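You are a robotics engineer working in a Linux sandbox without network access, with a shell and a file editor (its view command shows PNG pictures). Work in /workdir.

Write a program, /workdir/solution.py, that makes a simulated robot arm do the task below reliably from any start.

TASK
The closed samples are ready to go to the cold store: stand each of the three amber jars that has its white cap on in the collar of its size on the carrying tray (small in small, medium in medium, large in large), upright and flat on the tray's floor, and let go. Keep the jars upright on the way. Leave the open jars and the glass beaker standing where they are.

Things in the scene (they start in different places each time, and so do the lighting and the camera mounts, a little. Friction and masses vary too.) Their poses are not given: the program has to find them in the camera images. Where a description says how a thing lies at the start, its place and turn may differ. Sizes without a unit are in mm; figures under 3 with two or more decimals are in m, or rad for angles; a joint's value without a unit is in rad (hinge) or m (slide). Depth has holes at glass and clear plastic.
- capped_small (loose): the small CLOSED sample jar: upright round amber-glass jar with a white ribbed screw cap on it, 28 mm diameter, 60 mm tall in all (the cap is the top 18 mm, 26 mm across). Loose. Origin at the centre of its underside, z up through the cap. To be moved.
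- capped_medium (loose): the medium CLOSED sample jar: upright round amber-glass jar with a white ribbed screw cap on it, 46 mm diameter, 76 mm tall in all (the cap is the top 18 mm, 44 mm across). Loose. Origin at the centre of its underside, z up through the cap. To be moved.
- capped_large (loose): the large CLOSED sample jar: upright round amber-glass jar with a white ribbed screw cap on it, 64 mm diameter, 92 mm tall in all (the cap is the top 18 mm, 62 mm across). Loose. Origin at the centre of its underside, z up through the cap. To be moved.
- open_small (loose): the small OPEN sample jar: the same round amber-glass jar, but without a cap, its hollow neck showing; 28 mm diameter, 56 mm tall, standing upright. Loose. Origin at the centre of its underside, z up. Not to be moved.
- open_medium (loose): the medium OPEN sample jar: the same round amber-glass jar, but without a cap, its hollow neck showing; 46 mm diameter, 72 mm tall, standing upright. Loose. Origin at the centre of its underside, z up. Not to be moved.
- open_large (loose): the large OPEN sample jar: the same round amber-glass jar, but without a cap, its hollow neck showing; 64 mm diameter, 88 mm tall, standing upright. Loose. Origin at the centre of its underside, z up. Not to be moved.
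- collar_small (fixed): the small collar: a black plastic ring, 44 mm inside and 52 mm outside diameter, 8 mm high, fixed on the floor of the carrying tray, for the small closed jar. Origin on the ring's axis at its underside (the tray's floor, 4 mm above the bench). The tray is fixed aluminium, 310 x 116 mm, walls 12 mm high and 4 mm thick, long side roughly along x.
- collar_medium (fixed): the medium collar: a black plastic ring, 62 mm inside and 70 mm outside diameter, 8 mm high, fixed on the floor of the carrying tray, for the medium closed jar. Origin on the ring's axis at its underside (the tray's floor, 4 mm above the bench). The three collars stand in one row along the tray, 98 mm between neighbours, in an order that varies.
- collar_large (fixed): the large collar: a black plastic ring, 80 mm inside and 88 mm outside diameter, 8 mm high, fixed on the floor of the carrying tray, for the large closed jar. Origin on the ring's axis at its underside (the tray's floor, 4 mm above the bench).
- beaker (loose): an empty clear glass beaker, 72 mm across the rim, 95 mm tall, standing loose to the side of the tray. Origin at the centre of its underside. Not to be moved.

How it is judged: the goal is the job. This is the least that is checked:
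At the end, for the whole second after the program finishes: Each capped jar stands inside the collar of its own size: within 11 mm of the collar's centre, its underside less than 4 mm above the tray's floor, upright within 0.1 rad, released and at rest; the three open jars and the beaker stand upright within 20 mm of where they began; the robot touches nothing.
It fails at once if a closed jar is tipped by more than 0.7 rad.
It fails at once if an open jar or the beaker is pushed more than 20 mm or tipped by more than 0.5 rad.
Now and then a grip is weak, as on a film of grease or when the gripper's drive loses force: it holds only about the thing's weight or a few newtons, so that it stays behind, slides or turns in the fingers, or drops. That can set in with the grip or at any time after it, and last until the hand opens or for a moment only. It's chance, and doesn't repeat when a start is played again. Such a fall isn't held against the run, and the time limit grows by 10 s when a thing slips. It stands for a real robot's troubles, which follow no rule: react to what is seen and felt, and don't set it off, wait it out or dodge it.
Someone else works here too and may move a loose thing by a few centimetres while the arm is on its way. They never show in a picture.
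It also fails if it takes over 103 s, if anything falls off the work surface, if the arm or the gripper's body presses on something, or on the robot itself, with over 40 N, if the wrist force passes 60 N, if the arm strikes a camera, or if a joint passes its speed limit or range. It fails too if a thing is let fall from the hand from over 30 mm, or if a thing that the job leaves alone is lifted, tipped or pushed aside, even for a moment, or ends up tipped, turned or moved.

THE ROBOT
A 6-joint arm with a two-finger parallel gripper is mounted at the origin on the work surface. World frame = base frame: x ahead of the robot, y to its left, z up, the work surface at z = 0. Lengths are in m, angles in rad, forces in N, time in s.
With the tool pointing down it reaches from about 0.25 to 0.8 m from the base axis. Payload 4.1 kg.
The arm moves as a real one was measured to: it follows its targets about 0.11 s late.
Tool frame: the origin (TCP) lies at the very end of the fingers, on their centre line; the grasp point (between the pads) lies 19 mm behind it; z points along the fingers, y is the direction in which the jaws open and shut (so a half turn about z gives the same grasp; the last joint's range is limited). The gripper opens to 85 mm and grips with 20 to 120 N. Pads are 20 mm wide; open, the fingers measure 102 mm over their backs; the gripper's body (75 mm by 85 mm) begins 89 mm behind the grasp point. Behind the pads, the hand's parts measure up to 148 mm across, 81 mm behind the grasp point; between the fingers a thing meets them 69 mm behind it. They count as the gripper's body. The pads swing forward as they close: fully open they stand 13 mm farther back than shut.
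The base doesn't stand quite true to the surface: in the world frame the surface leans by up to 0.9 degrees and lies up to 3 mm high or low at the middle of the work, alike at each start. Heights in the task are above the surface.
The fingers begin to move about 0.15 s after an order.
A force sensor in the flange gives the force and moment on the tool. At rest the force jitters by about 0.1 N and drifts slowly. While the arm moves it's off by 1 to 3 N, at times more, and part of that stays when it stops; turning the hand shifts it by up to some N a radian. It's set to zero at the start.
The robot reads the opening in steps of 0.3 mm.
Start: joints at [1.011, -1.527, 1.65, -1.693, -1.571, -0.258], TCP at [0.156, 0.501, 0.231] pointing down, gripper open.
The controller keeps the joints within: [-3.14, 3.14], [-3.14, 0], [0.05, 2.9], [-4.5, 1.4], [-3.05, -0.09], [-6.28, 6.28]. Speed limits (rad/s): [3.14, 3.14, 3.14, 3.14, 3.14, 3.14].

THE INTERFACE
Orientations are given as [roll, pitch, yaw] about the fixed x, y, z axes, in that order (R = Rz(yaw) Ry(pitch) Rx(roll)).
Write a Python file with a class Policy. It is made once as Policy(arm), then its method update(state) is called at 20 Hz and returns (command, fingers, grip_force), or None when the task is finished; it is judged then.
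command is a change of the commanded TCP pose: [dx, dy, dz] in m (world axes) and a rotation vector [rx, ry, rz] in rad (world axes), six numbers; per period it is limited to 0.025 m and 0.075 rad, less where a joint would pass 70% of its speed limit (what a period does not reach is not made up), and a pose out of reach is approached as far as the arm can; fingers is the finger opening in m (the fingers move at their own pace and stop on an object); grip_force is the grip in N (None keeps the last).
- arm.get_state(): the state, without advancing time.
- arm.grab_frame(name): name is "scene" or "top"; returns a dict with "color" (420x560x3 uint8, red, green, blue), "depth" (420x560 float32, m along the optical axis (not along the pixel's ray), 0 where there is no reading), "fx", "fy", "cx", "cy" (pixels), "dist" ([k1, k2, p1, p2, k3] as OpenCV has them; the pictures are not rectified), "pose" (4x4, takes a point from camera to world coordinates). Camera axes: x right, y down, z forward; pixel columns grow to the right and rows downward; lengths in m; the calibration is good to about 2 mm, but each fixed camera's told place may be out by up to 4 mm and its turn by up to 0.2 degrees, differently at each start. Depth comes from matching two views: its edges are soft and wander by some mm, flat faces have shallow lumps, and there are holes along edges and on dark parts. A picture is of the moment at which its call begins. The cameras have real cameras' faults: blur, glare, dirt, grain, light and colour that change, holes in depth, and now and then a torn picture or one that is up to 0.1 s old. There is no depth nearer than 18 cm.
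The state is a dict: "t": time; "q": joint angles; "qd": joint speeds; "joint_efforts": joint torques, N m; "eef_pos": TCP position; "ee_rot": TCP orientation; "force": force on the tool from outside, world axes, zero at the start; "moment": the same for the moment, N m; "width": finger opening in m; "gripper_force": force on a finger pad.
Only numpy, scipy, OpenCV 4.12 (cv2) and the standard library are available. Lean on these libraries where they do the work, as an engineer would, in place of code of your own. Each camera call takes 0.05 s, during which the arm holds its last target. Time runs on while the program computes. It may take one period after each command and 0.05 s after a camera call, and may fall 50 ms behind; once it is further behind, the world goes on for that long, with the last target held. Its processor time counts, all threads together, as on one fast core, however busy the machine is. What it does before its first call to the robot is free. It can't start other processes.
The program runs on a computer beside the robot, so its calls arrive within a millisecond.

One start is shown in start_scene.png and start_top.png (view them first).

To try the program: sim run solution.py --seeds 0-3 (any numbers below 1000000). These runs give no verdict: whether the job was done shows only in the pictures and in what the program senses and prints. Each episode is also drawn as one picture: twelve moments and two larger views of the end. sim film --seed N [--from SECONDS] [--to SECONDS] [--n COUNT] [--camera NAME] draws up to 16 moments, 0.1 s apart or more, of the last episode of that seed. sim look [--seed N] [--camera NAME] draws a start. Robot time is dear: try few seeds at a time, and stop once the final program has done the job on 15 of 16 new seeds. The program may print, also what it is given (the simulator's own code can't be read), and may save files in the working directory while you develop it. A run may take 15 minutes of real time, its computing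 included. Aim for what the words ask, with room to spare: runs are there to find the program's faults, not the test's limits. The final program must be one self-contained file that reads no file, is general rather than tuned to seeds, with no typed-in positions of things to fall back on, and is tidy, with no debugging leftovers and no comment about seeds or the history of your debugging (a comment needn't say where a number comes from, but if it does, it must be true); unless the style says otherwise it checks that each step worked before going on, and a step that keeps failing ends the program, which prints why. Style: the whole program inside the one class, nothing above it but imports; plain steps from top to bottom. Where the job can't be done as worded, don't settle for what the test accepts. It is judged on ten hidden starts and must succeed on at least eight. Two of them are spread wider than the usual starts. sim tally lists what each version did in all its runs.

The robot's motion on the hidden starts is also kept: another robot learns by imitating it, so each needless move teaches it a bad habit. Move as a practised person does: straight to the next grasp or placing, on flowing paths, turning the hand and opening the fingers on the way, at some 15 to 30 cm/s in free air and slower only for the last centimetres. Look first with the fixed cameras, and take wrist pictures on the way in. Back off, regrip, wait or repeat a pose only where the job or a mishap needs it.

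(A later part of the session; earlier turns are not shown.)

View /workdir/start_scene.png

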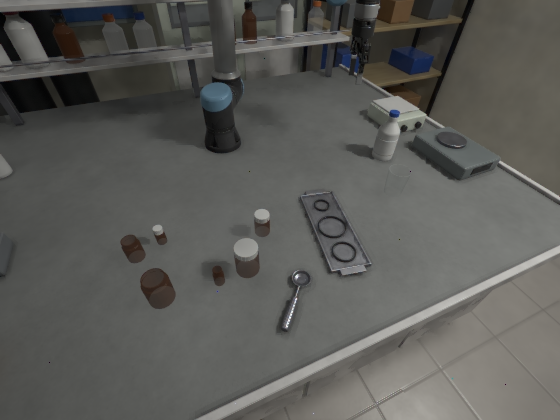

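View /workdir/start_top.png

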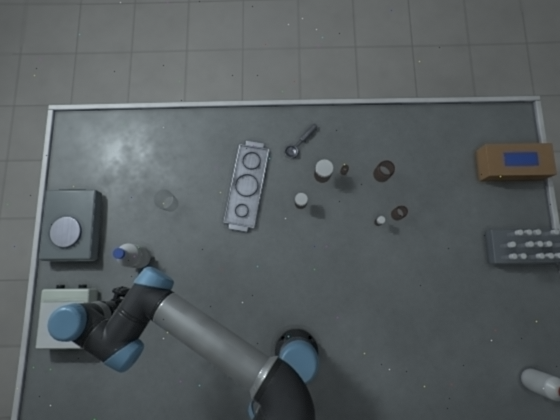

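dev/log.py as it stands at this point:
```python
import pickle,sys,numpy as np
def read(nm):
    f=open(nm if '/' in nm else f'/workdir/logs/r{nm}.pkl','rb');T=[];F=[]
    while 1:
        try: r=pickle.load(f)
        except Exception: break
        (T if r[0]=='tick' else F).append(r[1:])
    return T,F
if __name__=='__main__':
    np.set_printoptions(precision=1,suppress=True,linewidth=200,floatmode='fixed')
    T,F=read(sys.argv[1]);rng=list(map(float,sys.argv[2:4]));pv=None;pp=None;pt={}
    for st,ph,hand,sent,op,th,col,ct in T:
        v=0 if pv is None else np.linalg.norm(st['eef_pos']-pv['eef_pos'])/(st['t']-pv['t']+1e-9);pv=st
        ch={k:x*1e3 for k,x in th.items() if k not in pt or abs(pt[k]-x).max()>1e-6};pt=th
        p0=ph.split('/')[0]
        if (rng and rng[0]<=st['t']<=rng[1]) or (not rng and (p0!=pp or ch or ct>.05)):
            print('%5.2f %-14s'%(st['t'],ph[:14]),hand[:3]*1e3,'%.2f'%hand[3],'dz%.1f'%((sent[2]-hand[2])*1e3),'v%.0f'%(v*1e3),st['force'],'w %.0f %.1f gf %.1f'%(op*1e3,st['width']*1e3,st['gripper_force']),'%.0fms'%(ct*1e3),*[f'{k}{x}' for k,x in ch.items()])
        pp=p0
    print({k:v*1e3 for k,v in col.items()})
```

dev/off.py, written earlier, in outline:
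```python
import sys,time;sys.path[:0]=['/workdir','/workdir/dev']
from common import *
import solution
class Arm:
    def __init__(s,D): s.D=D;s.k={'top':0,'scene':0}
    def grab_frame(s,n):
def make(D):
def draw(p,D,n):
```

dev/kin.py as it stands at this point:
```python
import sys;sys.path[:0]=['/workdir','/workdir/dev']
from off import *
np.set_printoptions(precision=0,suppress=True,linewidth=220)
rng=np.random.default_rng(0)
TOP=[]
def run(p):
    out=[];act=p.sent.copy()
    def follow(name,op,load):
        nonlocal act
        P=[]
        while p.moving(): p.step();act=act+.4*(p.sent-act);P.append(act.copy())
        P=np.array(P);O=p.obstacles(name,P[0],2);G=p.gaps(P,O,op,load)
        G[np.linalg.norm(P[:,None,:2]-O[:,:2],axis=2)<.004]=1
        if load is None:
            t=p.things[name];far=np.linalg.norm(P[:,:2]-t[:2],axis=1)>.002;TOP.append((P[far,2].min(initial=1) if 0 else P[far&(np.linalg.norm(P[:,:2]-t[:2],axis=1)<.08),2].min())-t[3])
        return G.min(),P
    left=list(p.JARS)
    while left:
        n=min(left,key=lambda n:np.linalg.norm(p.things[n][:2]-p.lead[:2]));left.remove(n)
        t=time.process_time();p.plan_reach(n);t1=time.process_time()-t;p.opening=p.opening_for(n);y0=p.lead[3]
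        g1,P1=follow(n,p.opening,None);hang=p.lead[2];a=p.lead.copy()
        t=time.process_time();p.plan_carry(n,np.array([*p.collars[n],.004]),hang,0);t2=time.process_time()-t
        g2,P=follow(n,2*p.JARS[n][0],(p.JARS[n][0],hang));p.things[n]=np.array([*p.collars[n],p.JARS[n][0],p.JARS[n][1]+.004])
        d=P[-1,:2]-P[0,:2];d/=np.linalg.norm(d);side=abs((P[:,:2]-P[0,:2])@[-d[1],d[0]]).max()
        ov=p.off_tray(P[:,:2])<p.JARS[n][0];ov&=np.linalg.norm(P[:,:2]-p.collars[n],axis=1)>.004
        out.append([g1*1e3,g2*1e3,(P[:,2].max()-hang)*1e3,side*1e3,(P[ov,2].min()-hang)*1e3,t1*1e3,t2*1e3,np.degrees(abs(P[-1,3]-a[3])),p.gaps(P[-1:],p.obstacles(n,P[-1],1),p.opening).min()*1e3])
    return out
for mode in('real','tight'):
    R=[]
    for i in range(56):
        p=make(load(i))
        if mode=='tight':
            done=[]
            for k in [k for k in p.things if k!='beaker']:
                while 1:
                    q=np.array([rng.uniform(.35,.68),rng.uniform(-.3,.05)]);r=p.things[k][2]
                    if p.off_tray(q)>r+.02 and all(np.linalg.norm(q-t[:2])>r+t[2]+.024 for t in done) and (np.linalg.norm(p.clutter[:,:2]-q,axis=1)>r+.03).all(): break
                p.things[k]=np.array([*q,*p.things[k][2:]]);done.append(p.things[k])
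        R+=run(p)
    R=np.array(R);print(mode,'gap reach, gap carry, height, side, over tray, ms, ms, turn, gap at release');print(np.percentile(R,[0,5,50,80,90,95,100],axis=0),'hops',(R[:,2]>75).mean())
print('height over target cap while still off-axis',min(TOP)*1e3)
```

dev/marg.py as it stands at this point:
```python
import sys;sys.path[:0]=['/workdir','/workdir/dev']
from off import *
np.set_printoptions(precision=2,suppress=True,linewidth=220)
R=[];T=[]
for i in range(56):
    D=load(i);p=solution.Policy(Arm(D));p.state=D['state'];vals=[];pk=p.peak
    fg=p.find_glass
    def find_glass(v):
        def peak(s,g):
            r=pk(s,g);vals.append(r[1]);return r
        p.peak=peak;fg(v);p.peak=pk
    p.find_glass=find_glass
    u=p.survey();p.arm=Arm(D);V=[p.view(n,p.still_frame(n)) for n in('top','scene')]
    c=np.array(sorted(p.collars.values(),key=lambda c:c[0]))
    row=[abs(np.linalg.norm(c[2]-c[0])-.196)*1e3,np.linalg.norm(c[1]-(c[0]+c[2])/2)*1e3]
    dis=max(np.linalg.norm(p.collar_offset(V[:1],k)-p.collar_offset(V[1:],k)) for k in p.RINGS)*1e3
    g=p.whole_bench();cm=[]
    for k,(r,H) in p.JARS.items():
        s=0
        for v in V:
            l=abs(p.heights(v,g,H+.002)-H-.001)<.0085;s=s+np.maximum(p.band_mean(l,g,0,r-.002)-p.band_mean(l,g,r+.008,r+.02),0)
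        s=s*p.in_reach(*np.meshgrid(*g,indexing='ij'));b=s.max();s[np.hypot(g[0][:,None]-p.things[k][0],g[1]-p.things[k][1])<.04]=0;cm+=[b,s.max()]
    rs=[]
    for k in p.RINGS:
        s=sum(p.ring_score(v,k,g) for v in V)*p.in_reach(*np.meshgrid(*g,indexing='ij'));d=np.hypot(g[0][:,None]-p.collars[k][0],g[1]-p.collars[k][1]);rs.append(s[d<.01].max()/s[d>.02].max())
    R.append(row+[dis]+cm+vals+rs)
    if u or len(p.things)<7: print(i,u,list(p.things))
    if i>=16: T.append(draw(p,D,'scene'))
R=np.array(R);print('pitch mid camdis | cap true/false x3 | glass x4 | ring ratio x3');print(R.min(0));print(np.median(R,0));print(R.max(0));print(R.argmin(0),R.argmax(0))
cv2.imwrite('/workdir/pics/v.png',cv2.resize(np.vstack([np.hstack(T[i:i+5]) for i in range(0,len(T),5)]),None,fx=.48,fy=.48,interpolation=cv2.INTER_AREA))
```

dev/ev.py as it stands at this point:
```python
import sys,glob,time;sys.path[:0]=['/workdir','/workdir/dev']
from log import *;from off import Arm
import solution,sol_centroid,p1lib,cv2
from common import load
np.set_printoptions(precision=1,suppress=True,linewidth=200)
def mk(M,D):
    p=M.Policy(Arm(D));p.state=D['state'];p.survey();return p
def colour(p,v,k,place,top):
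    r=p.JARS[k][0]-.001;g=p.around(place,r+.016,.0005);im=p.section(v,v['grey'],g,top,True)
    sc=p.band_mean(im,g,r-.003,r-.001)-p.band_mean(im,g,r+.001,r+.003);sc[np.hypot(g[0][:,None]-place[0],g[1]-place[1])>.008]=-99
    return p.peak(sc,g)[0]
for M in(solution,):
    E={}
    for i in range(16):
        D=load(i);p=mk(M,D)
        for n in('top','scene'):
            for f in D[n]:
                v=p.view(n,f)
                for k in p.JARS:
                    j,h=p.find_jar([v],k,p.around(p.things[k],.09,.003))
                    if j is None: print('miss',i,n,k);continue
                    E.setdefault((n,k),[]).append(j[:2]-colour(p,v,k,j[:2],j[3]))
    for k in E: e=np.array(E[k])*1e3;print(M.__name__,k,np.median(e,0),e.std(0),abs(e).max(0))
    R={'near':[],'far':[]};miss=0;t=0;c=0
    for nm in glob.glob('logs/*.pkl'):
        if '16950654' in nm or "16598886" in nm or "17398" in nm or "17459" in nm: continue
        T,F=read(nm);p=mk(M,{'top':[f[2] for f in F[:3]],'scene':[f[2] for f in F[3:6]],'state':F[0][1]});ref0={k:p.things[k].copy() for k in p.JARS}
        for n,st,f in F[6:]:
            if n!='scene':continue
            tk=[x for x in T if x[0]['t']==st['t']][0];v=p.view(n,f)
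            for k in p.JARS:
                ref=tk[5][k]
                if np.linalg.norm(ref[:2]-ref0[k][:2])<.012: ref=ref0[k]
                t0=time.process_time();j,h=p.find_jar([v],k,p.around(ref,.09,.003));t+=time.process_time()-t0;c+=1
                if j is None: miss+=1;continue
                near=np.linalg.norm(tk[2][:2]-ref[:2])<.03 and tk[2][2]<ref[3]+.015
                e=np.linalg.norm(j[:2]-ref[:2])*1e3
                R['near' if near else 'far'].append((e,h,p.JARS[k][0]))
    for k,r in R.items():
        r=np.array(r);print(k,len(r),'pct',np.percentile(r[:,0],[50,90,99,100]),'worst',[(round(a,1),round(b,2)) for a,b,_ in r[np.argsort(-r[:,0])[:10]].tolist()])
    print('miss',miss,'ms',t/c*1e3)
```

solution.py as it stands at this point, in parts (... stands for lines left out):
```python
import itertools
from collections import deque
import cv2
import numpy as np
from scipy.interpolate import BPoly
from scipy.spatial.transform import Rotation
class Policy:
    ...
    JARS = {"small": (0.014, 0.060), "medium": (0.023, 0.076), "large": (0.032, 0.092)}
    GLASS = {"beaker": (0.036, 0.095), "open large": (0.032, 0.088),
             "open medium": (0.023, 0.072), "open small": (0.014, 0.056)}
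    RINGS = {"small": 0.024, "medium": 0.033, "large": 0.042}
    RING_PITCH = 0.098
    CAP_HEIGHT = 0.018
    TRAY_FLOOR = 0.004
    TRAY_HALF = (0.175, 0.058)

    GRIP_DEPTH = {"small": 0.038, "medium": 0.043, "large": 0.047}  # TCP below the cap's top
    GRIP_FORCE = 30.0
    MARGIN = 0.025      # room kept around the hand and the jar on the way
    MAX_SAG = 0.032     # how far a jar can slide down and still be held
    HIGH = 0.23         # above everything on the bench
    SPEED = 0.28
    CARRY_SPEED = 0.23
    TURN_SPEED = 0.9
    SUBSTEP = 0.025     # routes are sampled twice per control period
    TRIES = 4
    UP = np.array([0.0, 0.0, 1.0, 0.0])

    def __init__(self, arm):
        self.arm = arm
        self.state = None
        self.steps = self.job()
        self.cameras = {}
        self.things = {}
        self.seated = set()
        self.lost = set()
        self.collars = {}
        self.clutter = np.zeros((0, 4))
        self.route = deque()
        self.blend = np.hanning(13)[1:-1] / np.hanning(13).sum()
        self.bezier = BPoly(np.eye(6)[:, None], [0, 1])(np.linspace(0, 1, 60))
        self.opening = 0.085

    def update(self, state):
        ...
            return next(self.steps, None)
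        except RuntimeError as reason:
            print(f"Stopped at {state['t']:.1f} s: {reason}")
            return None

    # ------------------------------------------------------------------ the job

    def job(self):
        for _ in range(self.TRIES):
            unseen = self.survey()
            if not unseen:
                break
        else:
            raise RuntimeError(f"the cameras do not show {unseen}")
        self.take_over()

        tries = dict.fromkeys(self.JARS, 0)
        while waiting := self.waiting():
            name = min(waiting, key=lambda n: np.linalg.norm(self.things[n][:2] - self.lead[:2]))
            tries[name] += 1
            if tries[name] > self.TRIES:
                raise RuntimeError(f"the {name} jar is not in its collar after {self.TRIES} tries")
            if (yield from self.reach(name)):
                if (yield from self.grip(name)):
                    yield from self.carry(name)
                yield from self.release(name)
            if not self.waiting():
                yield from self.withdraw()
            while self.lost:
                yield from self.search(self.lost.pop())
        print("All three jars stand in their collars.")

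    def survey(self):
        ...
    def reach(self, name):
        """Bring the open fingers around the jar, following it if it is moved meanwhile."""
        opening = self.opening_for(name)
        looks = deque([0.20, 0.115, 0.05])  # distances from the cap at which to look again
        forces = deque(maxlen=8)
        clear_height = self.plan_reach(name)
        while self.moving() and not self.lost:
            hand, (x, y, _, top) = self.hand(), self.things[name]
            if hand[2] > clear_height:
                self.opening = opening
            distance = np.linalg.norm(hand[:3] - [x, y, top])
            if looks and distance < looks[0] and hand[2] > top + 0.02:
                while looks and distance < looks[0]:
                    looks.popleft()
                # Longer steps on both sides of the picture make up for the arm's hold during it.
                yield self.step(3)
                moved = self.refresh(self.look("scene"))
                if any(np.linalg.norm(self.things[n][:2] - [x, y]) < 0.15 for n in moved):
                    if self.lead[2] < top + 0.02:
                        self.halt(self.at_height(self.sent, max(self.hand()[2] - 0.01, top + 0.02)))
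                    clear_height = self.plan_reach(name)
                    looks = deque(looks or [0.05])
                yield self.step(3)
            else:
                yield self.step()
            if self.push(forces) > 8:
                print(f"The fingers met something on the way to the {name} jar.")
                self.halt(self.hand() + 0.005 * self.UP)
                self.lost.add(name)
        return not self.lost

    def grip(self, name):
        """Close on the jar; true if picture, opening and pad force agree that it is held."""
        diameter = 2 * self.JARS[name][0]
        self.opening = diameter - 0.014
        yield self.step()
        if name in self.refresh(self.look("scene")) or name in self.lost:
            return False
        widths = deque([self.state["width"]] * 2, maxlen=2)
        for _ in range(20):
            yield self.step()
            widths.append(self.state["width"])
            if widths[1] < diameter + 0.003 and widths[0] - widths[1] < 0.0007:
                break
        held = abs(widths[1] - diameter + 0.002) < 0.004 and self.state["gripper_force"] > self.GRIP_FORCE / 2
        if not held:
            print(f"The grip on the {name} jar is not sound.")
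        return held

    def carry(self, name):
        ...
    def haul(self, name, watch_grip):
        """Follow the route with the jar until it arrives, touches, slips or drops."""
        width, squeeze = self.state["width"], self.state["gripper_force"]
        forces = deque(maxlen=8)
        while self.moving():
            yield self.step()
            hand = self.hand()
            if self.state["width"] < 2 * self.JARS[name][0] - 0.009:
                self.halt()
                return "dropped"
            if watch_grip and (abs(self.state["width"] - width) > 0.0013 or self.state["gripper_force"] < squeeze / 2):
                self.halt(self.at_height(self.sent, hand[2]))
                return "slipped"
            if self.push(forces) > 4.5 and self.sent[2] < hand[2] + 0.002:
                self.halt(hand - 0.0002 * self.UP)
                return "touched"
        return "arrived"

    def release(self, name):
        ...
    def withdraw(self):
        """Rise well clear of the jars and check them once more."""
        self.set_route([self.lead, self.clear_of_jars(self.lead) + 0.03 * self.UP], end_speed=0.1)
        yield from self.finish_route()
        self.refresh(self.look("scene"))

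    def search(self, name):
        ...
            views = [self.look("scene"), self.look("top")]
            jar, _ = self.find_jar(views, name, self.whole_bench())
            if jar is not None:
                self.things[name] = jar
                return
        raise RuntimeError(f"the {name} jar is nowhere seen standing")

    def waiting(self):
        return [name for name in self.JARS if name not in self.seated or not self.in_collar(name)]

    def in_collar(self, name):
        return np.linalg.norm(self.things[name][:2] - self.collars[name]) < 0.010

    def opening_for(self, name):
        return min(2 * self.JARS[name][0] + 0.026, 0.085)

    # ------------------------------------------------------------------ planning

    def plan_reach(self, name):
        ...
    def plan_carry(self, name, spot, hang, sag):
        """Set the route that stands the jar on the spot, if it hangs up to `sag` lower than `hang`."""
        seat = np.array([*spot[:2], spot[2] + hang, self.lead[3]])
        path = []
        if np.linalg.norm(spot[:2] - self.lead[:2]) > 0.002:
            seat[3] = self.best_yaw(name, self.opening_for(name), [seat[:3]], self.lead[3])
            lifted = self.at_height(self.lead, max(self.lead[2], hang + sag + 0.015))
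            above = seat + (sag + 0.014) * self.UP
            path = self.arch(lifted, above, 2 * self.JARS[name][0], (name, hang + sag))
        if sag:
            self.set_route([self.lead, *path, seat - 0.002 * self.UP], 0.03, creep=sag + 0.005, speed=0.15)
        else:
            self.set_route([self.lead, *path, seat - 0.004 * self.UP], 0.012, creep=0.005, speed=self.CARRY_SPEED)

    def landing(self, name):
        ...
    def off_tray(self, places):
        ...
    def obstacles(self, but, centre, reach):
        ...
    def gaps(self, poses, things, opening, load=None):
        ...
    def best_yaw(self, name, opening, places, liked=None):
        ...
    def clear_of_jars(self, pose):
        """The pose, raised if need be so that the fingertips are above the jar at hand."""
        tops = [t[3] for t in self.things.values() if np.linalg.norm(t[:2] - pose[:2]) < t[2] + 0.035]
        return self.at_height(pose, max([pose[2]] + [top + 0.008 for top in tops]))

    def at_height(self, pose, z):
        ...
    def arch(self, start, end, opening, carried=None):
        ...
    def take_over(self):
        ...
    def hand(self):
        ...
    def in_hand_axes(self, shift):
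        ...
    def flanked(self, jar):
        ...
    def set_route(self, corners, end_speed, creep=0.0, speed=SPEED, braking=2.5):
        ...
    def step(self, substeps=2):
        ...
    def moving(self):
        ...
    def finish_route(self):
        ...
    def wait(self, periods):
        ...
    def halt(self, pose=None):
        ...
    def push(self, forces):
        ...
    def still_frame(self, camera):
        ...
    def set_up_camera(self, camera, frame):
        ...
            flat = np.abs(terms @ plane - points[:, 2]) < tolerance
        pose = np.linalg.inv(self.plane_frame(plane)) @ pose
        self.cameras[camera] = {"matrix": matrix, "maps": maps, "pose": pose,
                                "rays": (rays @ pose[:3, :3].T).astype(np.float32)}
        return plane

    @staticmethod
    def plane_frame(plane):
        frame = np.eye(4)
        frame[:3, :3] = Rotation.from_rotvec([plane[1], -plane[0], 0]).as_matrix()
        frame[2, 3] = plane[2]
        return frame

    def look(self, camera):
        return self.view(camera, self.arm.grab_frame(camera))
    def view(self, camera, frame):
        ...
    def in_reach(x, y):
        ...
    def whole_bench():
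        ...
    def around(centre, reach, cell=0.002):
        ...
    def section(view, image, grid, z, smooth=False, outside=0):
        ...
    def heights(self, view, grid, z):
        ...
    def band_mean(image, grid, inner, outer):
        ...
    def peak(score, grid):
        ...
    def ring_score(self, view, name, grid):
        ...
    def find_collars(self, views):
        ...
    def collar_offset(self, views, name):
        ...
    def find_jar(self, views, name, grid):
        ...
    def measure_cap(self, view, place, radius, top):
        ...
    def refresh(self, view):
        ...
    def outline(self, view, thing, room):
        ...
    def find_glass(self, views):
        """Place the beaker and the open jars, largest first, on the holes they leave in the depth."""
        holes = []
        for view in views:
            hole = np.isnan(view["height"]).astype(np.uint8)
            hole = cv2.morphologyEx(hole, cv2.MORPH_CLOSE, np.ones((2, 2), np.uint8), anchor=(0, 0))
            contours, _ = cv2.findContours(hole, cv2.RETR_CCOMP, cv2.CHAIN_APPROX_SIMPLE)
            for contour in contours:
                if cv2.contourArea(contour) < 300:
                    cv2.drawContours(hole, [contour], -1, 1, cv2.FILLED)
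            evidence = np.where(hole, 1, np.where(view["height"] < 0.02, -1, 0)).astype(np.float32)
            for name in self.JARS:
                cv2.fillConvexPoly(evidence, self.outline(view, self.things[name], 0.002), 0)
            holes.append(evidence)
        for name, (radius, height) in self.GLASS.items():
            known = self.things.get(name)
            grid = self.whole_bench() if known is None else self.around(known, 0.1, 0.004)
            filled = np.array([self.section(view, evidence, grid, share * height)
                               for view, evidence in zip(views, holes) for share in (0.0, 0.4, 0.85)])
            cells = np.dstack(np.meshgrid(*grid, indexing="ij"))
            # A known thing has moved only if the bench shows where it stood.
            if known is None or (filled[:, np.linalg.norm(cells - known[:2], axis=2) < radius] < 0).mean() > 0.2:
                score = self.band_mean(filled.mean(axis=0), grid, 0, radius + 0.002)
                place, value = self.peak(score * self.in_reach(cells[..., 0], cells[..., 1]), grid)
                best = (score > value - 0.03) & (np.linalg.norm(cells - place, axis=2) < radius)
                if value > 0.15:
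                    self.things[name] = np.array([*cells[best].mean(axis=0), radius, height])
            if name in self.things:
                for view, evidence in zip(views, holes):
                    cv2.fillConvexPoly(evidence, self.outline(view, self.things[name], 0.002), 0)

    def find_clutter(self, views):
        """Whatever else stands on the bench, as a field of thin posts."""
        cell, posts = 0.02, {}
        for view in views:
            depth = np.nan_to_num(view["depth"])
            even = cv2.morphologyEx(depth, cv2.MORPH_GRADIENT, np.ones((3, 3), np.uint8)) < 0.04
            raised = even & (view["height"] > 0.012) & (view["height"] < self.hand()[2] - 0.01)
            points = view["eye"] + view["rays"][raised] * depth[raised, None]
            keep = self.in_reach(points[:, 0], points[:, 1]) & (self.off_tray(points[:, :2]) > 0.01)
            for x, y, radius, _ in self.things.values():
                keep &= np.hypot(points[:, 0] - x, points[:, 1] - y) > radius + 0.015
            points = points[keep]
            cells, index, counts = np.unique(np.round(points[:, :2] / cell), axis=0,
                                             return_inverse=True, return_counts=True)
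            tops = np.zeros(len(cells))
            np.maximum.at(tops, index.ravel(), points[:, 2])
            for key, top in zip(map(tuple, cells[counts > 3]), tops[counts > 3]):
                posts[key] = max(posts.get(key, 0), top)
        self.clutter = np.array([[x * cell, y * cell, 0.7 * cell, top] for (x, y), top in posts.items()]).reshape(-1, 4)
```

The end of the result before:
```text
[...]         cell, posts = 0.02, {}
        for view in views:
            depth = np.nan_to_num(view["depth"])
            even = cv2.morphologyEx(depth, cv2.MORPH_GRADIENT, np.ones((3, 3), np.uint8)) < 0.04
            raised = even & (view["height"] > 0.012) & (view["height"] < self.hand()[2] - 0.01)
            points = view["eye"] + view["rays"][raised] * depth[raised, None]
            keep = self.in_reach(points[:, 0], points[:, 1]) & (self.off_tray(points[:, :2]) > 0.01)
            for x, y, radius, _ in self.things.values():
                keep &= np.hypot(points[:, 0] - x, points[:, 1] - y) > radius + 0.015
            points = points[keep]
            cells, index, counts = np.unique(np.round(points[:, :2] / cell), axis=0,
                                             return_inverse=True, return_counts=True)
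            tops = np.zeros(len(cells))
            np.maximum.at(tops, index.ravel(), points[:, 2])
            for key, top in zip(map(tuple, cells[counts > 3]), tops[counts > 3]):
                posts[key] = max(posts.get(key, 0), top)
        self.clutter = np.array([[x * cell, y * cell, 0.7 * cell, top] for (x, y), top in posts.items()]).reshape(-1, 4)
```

```bash
cd /workdir; python3 - <<'E'
s=open('solution.py').read()
def rep(a,b,n=1):
    global s
    assert s.count(a)==n,(s.count(a),a)
    s=s.replace(a,b)
rep("if any(np.linalg.norm(self.things[n][:2] - [x, y]) < 0.15 for n in moved):","if self.lost or any(np.linalg.norm(self.things[n][:2] - [x, y]) < 0.15 for n in moved):")
rep('''        width, squeeze = self.state["width"], self.state["gripper_force"]
''','''        width = self.state["width"]
''')
rep('''            if watch_grip and (abs(self.state["width"] - width) > 0.0013 or self.state["gripper_force"] < squeeze / 2):
''','''            if watch_grip and (abs(self.state["width"] - width) > 0.0013 or not self.squeezing()):
''')
rep('''and self.state["gripper_force"] > self.GRIP_FORCE / 2
''','''and self.squeezing()
''')
rep('''    def opening_for(self''','''    def squeezing(self):
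        return self.state["gripper_force"] > self.GRIP_FORCE / 2

    def opening_for(self''')
rep('''        path = []
        if np.linalg.norm(spot[:2] - self.lead[:2]) > 0.002:
''','''        path = [self.at_height(seat, self.lead[2])]
        if np.linalg.norm(spot[:2] - self.lead[:2]) > 0.012:
''')
rep("np.ones((2, 2), np.uint8), anchor=(0, 0))","np.ones((3, 3), np.uint8))")
a=s.index("            # A known thing has moved only");b=s.index("            if name in self.things:\n                for view")
s=s[:a]+'''            score = self.band_mean(filled.mean(axis=0), grid, 0, radius + 0.002)
            place, value = self.peak(score * self.in_reach(cells[..., 0], cells[..., 1]), grid)
            if value > 0.15:
                place = cells[(score > value - 0.03) & (np.linalg.norm(cells - place, axis=2) < radius)].mean(axis=0)
                if known is not None:
                    # It has moved only if the bench now shows where it stood.
                    bare = (filled[:, np.linalg.norm(cells - known[:2], axis=2) < 0.85 * radius] < 0).mean(axis=1)
                    if bare.max() < 0.15 or np.linalg.norm(place - known[:2]) < 0.01:
                        place = known[:2]
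                self.things[name] = np.array([*place, radius, height])
'''+s[b:]
rep("[top + 0.008 for top in tops]","[top + 0.015 for top in tops]")
rep("self.clear_of_jars(self.lead) + 0.03 * self.UP","self.clear_of_jars(self.lead) + 0.025 * self.UP")
rep('''        self.cameras = {}
        self.things = {}
        self.seated = set()
        self.lost = set()
        self.collars = {}
        self.clutter = np.zeros((0, 4))
        self.route = deque()
        self.blend = np.hanning(13)[1:-1] / np.hanning(13).sum()
        self.bezier = BPoly(np.eye(6)[:, None], [0, 1])(np.linspace(0, 1, 60))
        self.opening = 0.085
''','''
        # What is known of the scene.
        self.cameras, self.bench = {}, None
        self.collars, self.things, self.clutter = {}, {}, np.zeros((0, 4))
        self.seated, self.lost = set(), set()

        # The lead runs along the route; the pose sent to the arm is a blend of the lead's trail.
        self.route, self.lead, self.trail = deque(), None, None
        self.sent = self.sent_place = self.sent_turn = None
        self.opening = 0.085
        self.blend = np.hanning(13)[1:-1] / np.hanning(13).sum()
        self.bezier = BPoly(np.eye(6)[:, None], [0, 1])(np.linspace(0, 1, 60))
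''')
open('solution.py','w').write(s)
s=open('dev/kin.py').read()
s=s.replace("        return G.min(),P","        if G.min()<.012 and len(TOP)<200:\n            i,j=np.unravel_index(G.argmin(),G.shape);print(name,G.min()*1e3,i,len(P),P[i]*1e3,O[j]*1e3,P[0]*1e3)\n        return G.min(),P")
open('dev/kin.py','w').write(s)
E
OMP_NUM_THREADS=1 python3 dev/kin.py | tail -30
cat > dev/gl.py <<'E'
import sys,glob;sys.path[:0]=['/workdir','/workdir/dev']
from log import *;from off import make,load
rng=np.random.default_rng(1);fp=0;n=0;E=[]
for nm in glob.glob('logs/*.pkl'):
    if '16950654' in nm or '16598886' in nm: continue
    T,F=read(nm);p=make({'top':[f[2] for f in F[:3]],'scene':[f[2] for f in F[3:6]],'state':F[0][1]});g0={k:p.things[k].copy() for k in p.GLASS}
    for c,st,f in F[6:]:
        if c!='scene':continue
        tk=[x for x in T if x[0]['t']==st['t']][0];v=p.view(c,f);p.things={**tk[5],**g0};p.find_glass([v]);n+=1
        for k in g0:
            if abs(p.things[k]-g0[k]).max()>.001: fp+=1;print(nm,st['t'],k,(p.things[k]-g0[k])[:2].round(3))
        k=list(g0)[rng.integers(1,4)];a=rng.uniform(0,6.3);p.things={**tk[5],**g0};p.things[k]=g0[k]+.025*np.array([np.cos(a),np.sin(a),0,0]);p.find_glass([v]);E.append(np.linalg.norm(p.things[k]-g0[k]))
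print('false',fp,'of',n,'error after a 25 mm move',np.percentile(E,[50,80,90,95,100]).round(3))
E
OMP_NUM_THREADS=1 python3 dev/gl.py | tail -20; OMP_NUM_THREADS=1 python3 dev/marg.py
```

```text
small 4.743400107258252 9 52 [ 545.  148.  101. -276.] [543. 152.  32.  96.] [ 543.  152.   45. -280.]
small 5.151811136935719 9 40 [ 590.  212.  101. -528.] [588. 216.  32.  96.] [ 588.  216.   45. -526.]
large 7.2370516503160935 0 77 [  482.   271.    23. -1348.] [577. 294.  23.  80.] [  482.   271.    23. -1348.]
small 4.421365165672874 9 68 [ 652.  254.  100. -472.] [653. 259.  32.  96.] [ 653.  259.   45. -473.]
small 4.701737467054546 9 54 [ 514.  225.  101. -513.] [512. 229.  32.  96.] [ 512.  229.   46. -516.]
small 4.475644716311039 9 65 [ 538.  238.  100. -625.] [538. 243.  32.  96.] [ 538.  243.   45. -626.]
small 9.613331789073948 9 65 [ 486.   94.   90. -399.] [485.  98.  23.  80.] [ 485.   98.   34. -401.]
small 4.611668685436027 9 58 [ 631.  116.  101. -406.] [632. 121.  32.  96.] [ 632.  121.   46. -408.]
real gap reach, gap carry, height, side, over tray, ms, ms, turn, gap at release
[[  4.  20.  33.   0.  21.   1.   1.   0.  23.]
 [  5.  22.  33.   0.  21.   1.   1.   0.  28.]
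 [ 29.  30.  34.   0.  24.   1.   1.   0.  63.]
 [ 42.  40.  34.  31.  25.   1.   6.   0. 125.]
 [ 58.  50. 107.  62.  71.   1.   8.   0. 149.]
 [ 72.  68. 122.  71.  80.   1.   9.   0. 171.]
 [ 97. 143. 137. 109.  96.   1.  11.   0. 245.]] hops 0.1488095238095238
small 4.644776438416015 9 57 [626. 226. 101.   9.] [627. 231.  32.  96.] [627. 231.  46.  14.]
small 4.6305730811050525 9 57 [  480.   292.   101. -1025.] [480. 297.  32.  96.] [  480.   297.    45. -1031.]
small 4.77306705039067 9 51 [ 456.  162.  101. -436.] [455. 166.  32.  96.] [ 455.  166.   46. -436.]
small 4.665455204438951 9 56 [ 467.  175.  101. -386.] [467. 180.  32.  96.] [ 467.  180.   45. -387.]
small 4.606415656948346 9 58 [ 498.  166.  101. -490.] [497. 170.  32.  96.] [ 497.  170.   45. -491.]
tight gap reach, gap carry, height, side, over tray, ms, ms, turn, gap at release
[[  4.  14.  33.   0.  20.   1.   1.   0.  21.]
 [  5.  21.  33.   0.  22.   1.   1.   0.  28.]
 [ 23.  30.  34.   0.  24.   1.   1.   0.  61.]
 [ 41.  43.  34.  15.  25.   1.   5.   0. 108.]
 [ 55.  61. 107.  46.  69.   1.   7.   0. 136.]
 [ 62.  72. 122.  62.  78.   1.   9.   0. 148.]
 [ 96. 122. 137. 109.  98.   1.  11.  30. 201.]] hops 0.1488095238095238
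height over target cap while still off-axis 7.65194261244731
false 0 of 361 error after a 25 mm move [0.005 0.007 0.009 0.011 0.124]
pitch mid camdis | cap true/false x3 | glass x4 | ring ratio x3
[0.   0.   0.   1.21 0.99 1.32 0.84 1.68 0.53 0.75 0.75 0.62 0.46 1.26 1.61 1.43]
[0.5  0.5  1.   1.5  1.1  1.71 1.08 1.77 0.62 0.78 0.88 0.83 0.72 2.39 2.82 2.78]
[1.24 1.   2.24 1.74 1.36 1.83 1.28 1.89 0.69 0.82 0.91 0.89 0.79 3.3  3.69 4.7 ]
[27  2 13 29 47 35  0 51  5  2 38 40 43 34 11 34] [43 28 19 17 20 41 42 27 53 18 23 21 38 27 33 50]
```

```bash
cd /workdir; sed -n '/def landing/,/def still_frame/p' solution.py; awk 'length>120{print FILENAME": "FNR}' solution.py; wc -l solution.py; python3 -m pyflakes solution.py 2>&1 | head
```

```text
    def landing(self, name):
        """The nearest place where the jar can be stood: its collar, or free bench beside the tray."""
        radius = self.JARS[name][0]
        cells = np.dstack(np.meshgrid(*self.around(self.lead, 0.15, 0.006), indexing="ij")).reshape(-1, 2)
        poses = np.column_stack([cells, np.tile([0.02, self.lead[3]], (len(cells), 1))])
        room = self.gaps(poses, self.obstacles(name, self.lead, 0.3), self.opening_for(name), (radius, 0.02))
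        cells = cells[(room.min(axis=1, initial=1) > 0.005) & (self.off_tray(cells) > radius + 0.006)]
        spots = [np.array([*self.collars[name], self.TRAY_FLOOR])] + [np.array([*cell, 0]) for cell in cells]
        distances = np.linalg.norm(np.array(spots)[:, :2] - self.lead[:2], axis=1)
        distances[0] *= 0.5
        return spots[distances.argmin()]

    def off_tray(self, places):
        """Distance from the tray with its handles."""
        first, middle, last = sorted(self.collars.values(), key=lambda collar: collar[0])
        cos, sin = (last - first) / np.linalg.norm(last - first)
        local = np.abs((places - middle) @ np.array([[cos, -sin], [sin, cos]]))
        return np.linalg.norm(np.maximum(local - self.TRAY_HALF, 0), axis=-1)

    def obstacles(self, but, centre, reach):
        things = np.vstack([self.clutter] + [t for name, t in self.things.items() if name != but])
        return things[np.linalg.norm(things[:, :2] - centre[:2], axis=1) < reach]

    def gaps(self, poses, things, opening, load=None):
        """Room between the hand (with its load: radius, drop below the TCP) and each thing."""
        dx, dy = things[:, 0] - poses[:, :1], things[:, 1] - poses[:, 1:2]
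        cos, sin = np.cos(poses[:, 3:]), np.sin(poses[:, 3:])
        overlap = things[:, 3] - poses[:, 2:3]
        levels = [0.035, 0.065, 0.1, 0.108]
        half_x = np.interp(overlap, levels, [0.012, 0.02, 0.02, 0.043])
        half_y = np.interp(overlap, levels, [opening / 2 + 0.01, opening / 2 + 0.03, 0.074, 0.074])
        aside = np.hypot(np.maximum(np.abs(dx * cos + dy * sin) - half_x, 0),
                         np.maximum(np.abs(dx * sin - dy * cos) - half_y, 0))
        room = np.maximum(aside - things[:, 2], -overlap)
        if load:
            aside = np.hypot(dx, dy) - load[0]
            room = np.minimum(room, np.maximum(aside - things[:, 2], -overlap - load[1]))
        return room

    def best_yaw(self, name, opening, places, liked=None):
        """The hand's turn with room for the fingers, by default with the jar in the camera's view."""
        if liked is None:
            sight = self.cameras["scene"]["pose"][:2, 3] - np.mean(places, axis=0)[:2]
            liked = np.arctan2(sight[1], sight[0])
        turns = np.radians(np.arange(-90, 91, 5))
        cost = 0.006 * np.abs(turns)
        for place, weight in zip(places, (1.0, 0.3)):
            poses = np.column_stack([np.tile(place, (len(turns), 1)), liked + turns])
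            room = self.gaps(poses, self.obstacles(name, poses[0], 0.2), opening).min(axis=1, initial=1)
            cost += weight * np.maximum(0.02 - room, 0)
        return liked + turns[cost.argmin()]

    def clear_of_jars(self, pose):
        """The pose, raised if need be so that the fingertips are above the jar at hand."""
        tops = [t[3] for t in self.things.values() if np.linalg.norm(t[:2] - pose[:2]) < t[2] + 0.035]
        return self.at_height(pose, max([pose[2]] + [top + 0.015 for top in tops]))

    def at_height(self, pose, z):
        return pose + (z - pose[2]) * self.UP

    def arch(self, start, end, opening, carried=None):
        """The shortest, lowest curve from start to end that keeps clear of everything."""
        name, hang = carried or (None, 0.0)
        load = (self.JARS[name][0], hang) if carried else None
        span = np.linalg.norm(end[:2] - start[:2])
        things = self.obstacles(name, (start + end) / 2, span / 2 + 0.2)
        needed = np.minimum(self.gaps(np.array([start, end]), things, opening, load).min(axis=0) - 0.002,
                            self.MARGIN)
        side = np.array([start[1] - end[1], end[0] - start[0]]) / max(span, 1e-6)
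        lowest = end[2] + min(0.017 if carried else 0.05, 0.25 * span)
        # The two middle control points may go sideways, to bow around what a carried jar would hit.
        bows = [(0.0, 0.0)]
        if carried:
            bows += [(sign * bow * first, sign * bow * second) for bow in np.arange(0.025, 0.18, 0.025)
                     for sign in (1, -1) for first, second in ((1, 1), (1.8, 0), (0, 1.8))]
        options = [(rise, bow) for rise in np.arange(0, 0.22, 0.015) for bow in bows if rise < 0.04 or not any(bow)]
        best = None
        for rise, bow in sorted(options, key=lambda o: 2 * o[0] + np.linalg.norm(o[1]) / np.sqrt(2)):
            controls = np.array([start] * 3 + [end] * 3)
            controls[:, 2] = np.maximum(controls[:, 2], lowest + rise - np.array([0.05, 0, 0, 0, 0, 0.05]))
            controls[2:4, :2] += np.outer(bow, side)
            path = self.bezier @ controls
            shortfall = np.max(needed - self.gaps(path, things, opening, load), initial=0)
            if best is None or shortfall < best[0]:
                best = shortfall, path
            if shortfall <= 0:
                break
        return best[1]

    # ------------------------------------------------------------------ motion

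    def take_over(self):
        """Start commanding from where the arm stands."""
        self.sent_place = np.array(self.state["eef_pos"])
        self.sent_turn = Rotation.from_euler("xyz", self.state["ee_rot"])
        self.sent = self.hand()
        self.halt()

    def hand(self):
        place = (self.state["eef_pos"] - self.bench[:3, 3]) @ self.bench[:3, :3]
        x_axis = Rotation.from_euler("xyz", self.state["ee_rot"]).as_matrix()[:, 0]
        return np.array([*place, np.arctan2(x_axis[1], x_axis[0])])

    def in_hand_axes(self, shift):
        """A level shift split into its parts along the pads and across the jaws."""
        cos, sin = np.cos(self.sent[3]), np.sin(self.sent[3])
        return shift[0] * cos + shift[1] * sin, shift[0] * sin - shift[1] * cos

    def flanked(self, jar):
        hand = self.hand()
        return hand[2] < jar[3] and np.linalg.norm(hand[:2] - jar[:2]) < 0.02

    def set_route(self, corners, end_speed, creep=0.0, speed=SPEED, braking=2.5):
        """Time a path: speed up from the present pace, cruise, slow down towards the end."""
        corners = np.array(corners)
        moves = np.diff(corners, axis=0)
        lengths = np.maximum(np.linalg.norm(moves[:, :3], axis=1),
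                             np.abs(moves[:, 3]) * speed / self.TURN_SPEED)
        marks = np.concatenate([[0], np.cumsum(lengths)])
        pace = max(np.linalg.norm((self.trail[-1] - self.trail[-2])[:3]) / self.SUBSTEP, 0.06)
        gone, stops = 0.0, []
        while gone < marks[-1]:
            pace = min(pace + 0.8 * self.SUBSTEP, speed, end_speed + braking * max(marks[-1] - gone - creep, 0))
            gone += pace * self.SUBSTEP
            stops.append(gone)
        self.route = deque(np.column_stack([np.interp(stops, marks, axis) for axis in corners.T]))

    def step(self, substeps=2):
        """The next command: a running mean of the route, which rounds its corners and ends."""
        for _ in range(substeps):
            if self.route:
                self.lead = self.route.popleft()
            self.trail.append(self.lead)
        self.sent = self.blend @ np.array(self.trail)
        place = self.bench[:3, :3] @ self.sent[:3] + self.bench[:3, 3]
        turn = Rotation.from_matrix(self.bench[:3, :3]) * Rotation.from_euler("xyz", [np.pi, 0, self.sent[3]])
        move, spin = place - self.sent_place, (turn * self.sent_turn.inv()).as_rotvec()
        move *= min(1, 0.024 / max(np.linalg.norm(move), 1e-9))
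        spin *= min(1, 0.072 / max(np.linalg.norm(spin), 1e-9))
        self.sent_place = self.sent_place + move
        self.sent_turn = Rotation.from_rotvec(spin) * self.sent_turn
        return np.concatenate([move, spin]), self.opening, self.GRIP_FORCE

    def moving(self):
        return bool(self.route) or np.abs(self.sent - self.lead).max() > 0.0002

    def finish_route(self):
        while self.moving():
            yield self.step()

    def wait(self, periods):
        for _ in range(periods):
            yield self.step()

    def halt(self, pose=None):
        """Drop the route and stay at the given pose, or at the one last sent."""
        self.lead = self.sent.copy() if pose is None else pose
        self.route.clear()
        self.trail = deque([self.lead] * len(self.blend), maxlen=len(self.blend))

    def push(self, forces):
        """The sudden upward or sideways force on the hand; `forces` keeps the last readings."""
        forces.append(np.array(self.state["force"]))
        change = forces[-1] - np.median(forces, axis=0)
        return max(change[2], 0.7 * np.linalg.norm(change[:2]))

    # ------------------------------------------------------------------ cameras

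    def still_frame(self, camera):
725 solution.py
```

```bash
cd /workdir; python3 - <<'E'
s=open('solution.py').read()
def rep(a,b,n=1):
    global s
    assert s.count(a)==n,(s.count(a),a)
    s=s.replace(a,b)
rep('''            path = self.bezier @ controls
''','''            path = self.bezier @ controls
            path[:, :2] *= np.maximum(nearest / np.linalg.norm(path[:, :2], axis=1, keepdims=True), 1)
''')
rep('''0.25 * span)
        # The two middle''','''0.25 * span)
        nearest = min(self.BASE_ROOM, np.linalg.norm(start[:2]), np.linalg.norm(end[:2]))

        # The two middle''')
rep('''    SPEED = 0.28
''','''    BASE_ROOM = 0.28    # paths stay this far from the base axis
    SPEED = 0.28
''')
rep('''    def job(self):
''','''    def job(self):
        """Survey the bench, then move the jars one by one, the nearest first."""
''')
rep('''    def waiting(self):
''','''    def waiting(self):
        """The jars that have not been both felt and seen to stand in their collars."""
''')
rep('''    def obstacles(self, but, centre, reach):
''','''    def obstacles(self, but, centre, reach):
        """All things within reach of the centre, but for the named one."""
''')
rep('''    def hand(self):
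''','''    def hand(self):
        """The hand's measured pose."""
''')
rep('''    def flanked(self, jar):
''','''    def flanked(self, jar):
        """True if the jar's cap is between the fingers."""
''')
rep('''    def plane_frame(plane):
''','''    def plane_frame(plane):
        """The frame whose z = 0 is the plane."""
''')
rep('''"""The jars that have not been both felt and seen to stand in their collars."""''','''"""The jars not yet set down in their collars, or since seen elsewhere."""''')
open('solution.py','w').write(s)
E
OMP_NUM_THREADS=1 python3 dev/kin.py | grep -A8 "^real"; sim run solution.py --seeds 200-203; sim run solution.py --seeds 204-207
```

```text
real gap reach, gap carry, height, side, over tray, ms, ms, turn, gap at release
[[  4.  20.  33.   0.  21.   1.   1.   0.  23.]
 [  5.  22.  33.   0.  21.   1.   1.   0.  28.]
 [ 29.  30.  34.   0.  24.   1.   1.   0.  63.]
 [ 42.  40.  34.  31.  25.   1.   6.   0. 125.]
 [ 58.  50. 107.  62.  71.   1.   8.   0. 149.]
 [ 72.  68. 122.  71.  80.   1.   9.   0. 171.]
 [ 97. 143. 137. 109.  96.   2.  13.   0. 245.]] hops 0.1488095238095238
small 4.644776438416015 9 57 [626. 226. 101.   9.] [627. 231.  32.  96.] [627. 231.  46.  14.]
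seed 200: ran (27.32 s, 0.27 s of it while the program computed)
  peaks (forces smoothed over 0.04 s; joint_speed as a share of its limit): {'wrist_N': 10.36, 'joint_speed': 0.29}
  printed:
    All three jars stand in their collars.
seed 201: ran (27.27 s, 0.27 s of it while the program computed)
  peaks (forces smoothed over 0.04 s; joint_speed as a share of its limit): {'wrist_N': 13.66, 'joint_speed': 0.25}
  printed:
    All three jars stand in their collars.
seed 202: ran (23.31 s, 0.26 s of it while the program computed)
  peaks (forces smoothed over 0.04 s; joint_speed as a share of its limit): {'wrist_N': 17.2, 'joint_speed': 0.24}
  printed:
    All three jars stand in their collars.
seed 203: ran (23.37 s, 0.27 s of it while the program computed)
  peaks (forces smoothed over 0.04 s; joint_speed as a share of its limit): {'wrist_N': 11.64, 'joint_speed': 0.22}; upsets: ['capped_small was moved 23 mm at 3.8 s']
  printed:
    All three jars stand in their collars.
seed 200 drawn, picture: /workdir/pics/film_83_200.png
seed 201 drawn, picture: /workdir/pics/film_83_201.png
seed 202 drawn, picture: /workdir/pics/film_83_202.png
seed 203 drawn, picture: /workdir/pics/film_83_203.png
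4 run
seed 204: ran (24.28 s, 0.18 s of it while the program computed)
  peaks (forces smoothed over 0.04 s; joint_speed as a share of its limit): {'wrist_N': 19.25, 'joint_speed': 0.28}
  printed:
    All three jars stand in their collars.
seed 205: ran (25.21 s, 0.21 s of it while the program computed)
  peaks (forces smoothed over 0.04 s; joint_speed as a share of its limit): {'wrist_N': 16.87, 'joint_speed': 0.22}; upsets: ['capped_small was moved 21 mm at 9.0 s']
  printed:
    All three jars stand in their collars.
seed 206: ran (23.23 s, 0.18 s of it while the program computed)
  peaks (forces smoothed over 0.04 s; joint_speed as a share of its limit): {'wrist_N': 13.05, 'joint_speed': 0.24}; upsets: ['capped_small was moved 22 mm at 3.8 s']
  printed:
    The large jar slid in the fingers.
    All three jars stand in their collars.
seed 207: ran (20.23 s, 0.18 s of it while the program computed)
  peaks (forces smoothed over 0.04 s; joint_speed as a share of its limit): {'wrist_N': 13.63, 'joint_speed': 0.28}; upsets: ['capped_small was moved 16 mm at 2.5 s']
  printed:
    All three jars stand in their collars.
seed 204 drawn, picture: /workdir/pics/film_87_204.png
seed 205 drawn, picture: /workdir/pics/film_87_205.png
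seed 206 drawn, picture: /workdir/pics/film_87_206.png
seed 207 drawn, picture: /workdir/pics/film_87_207.png
4 run
```

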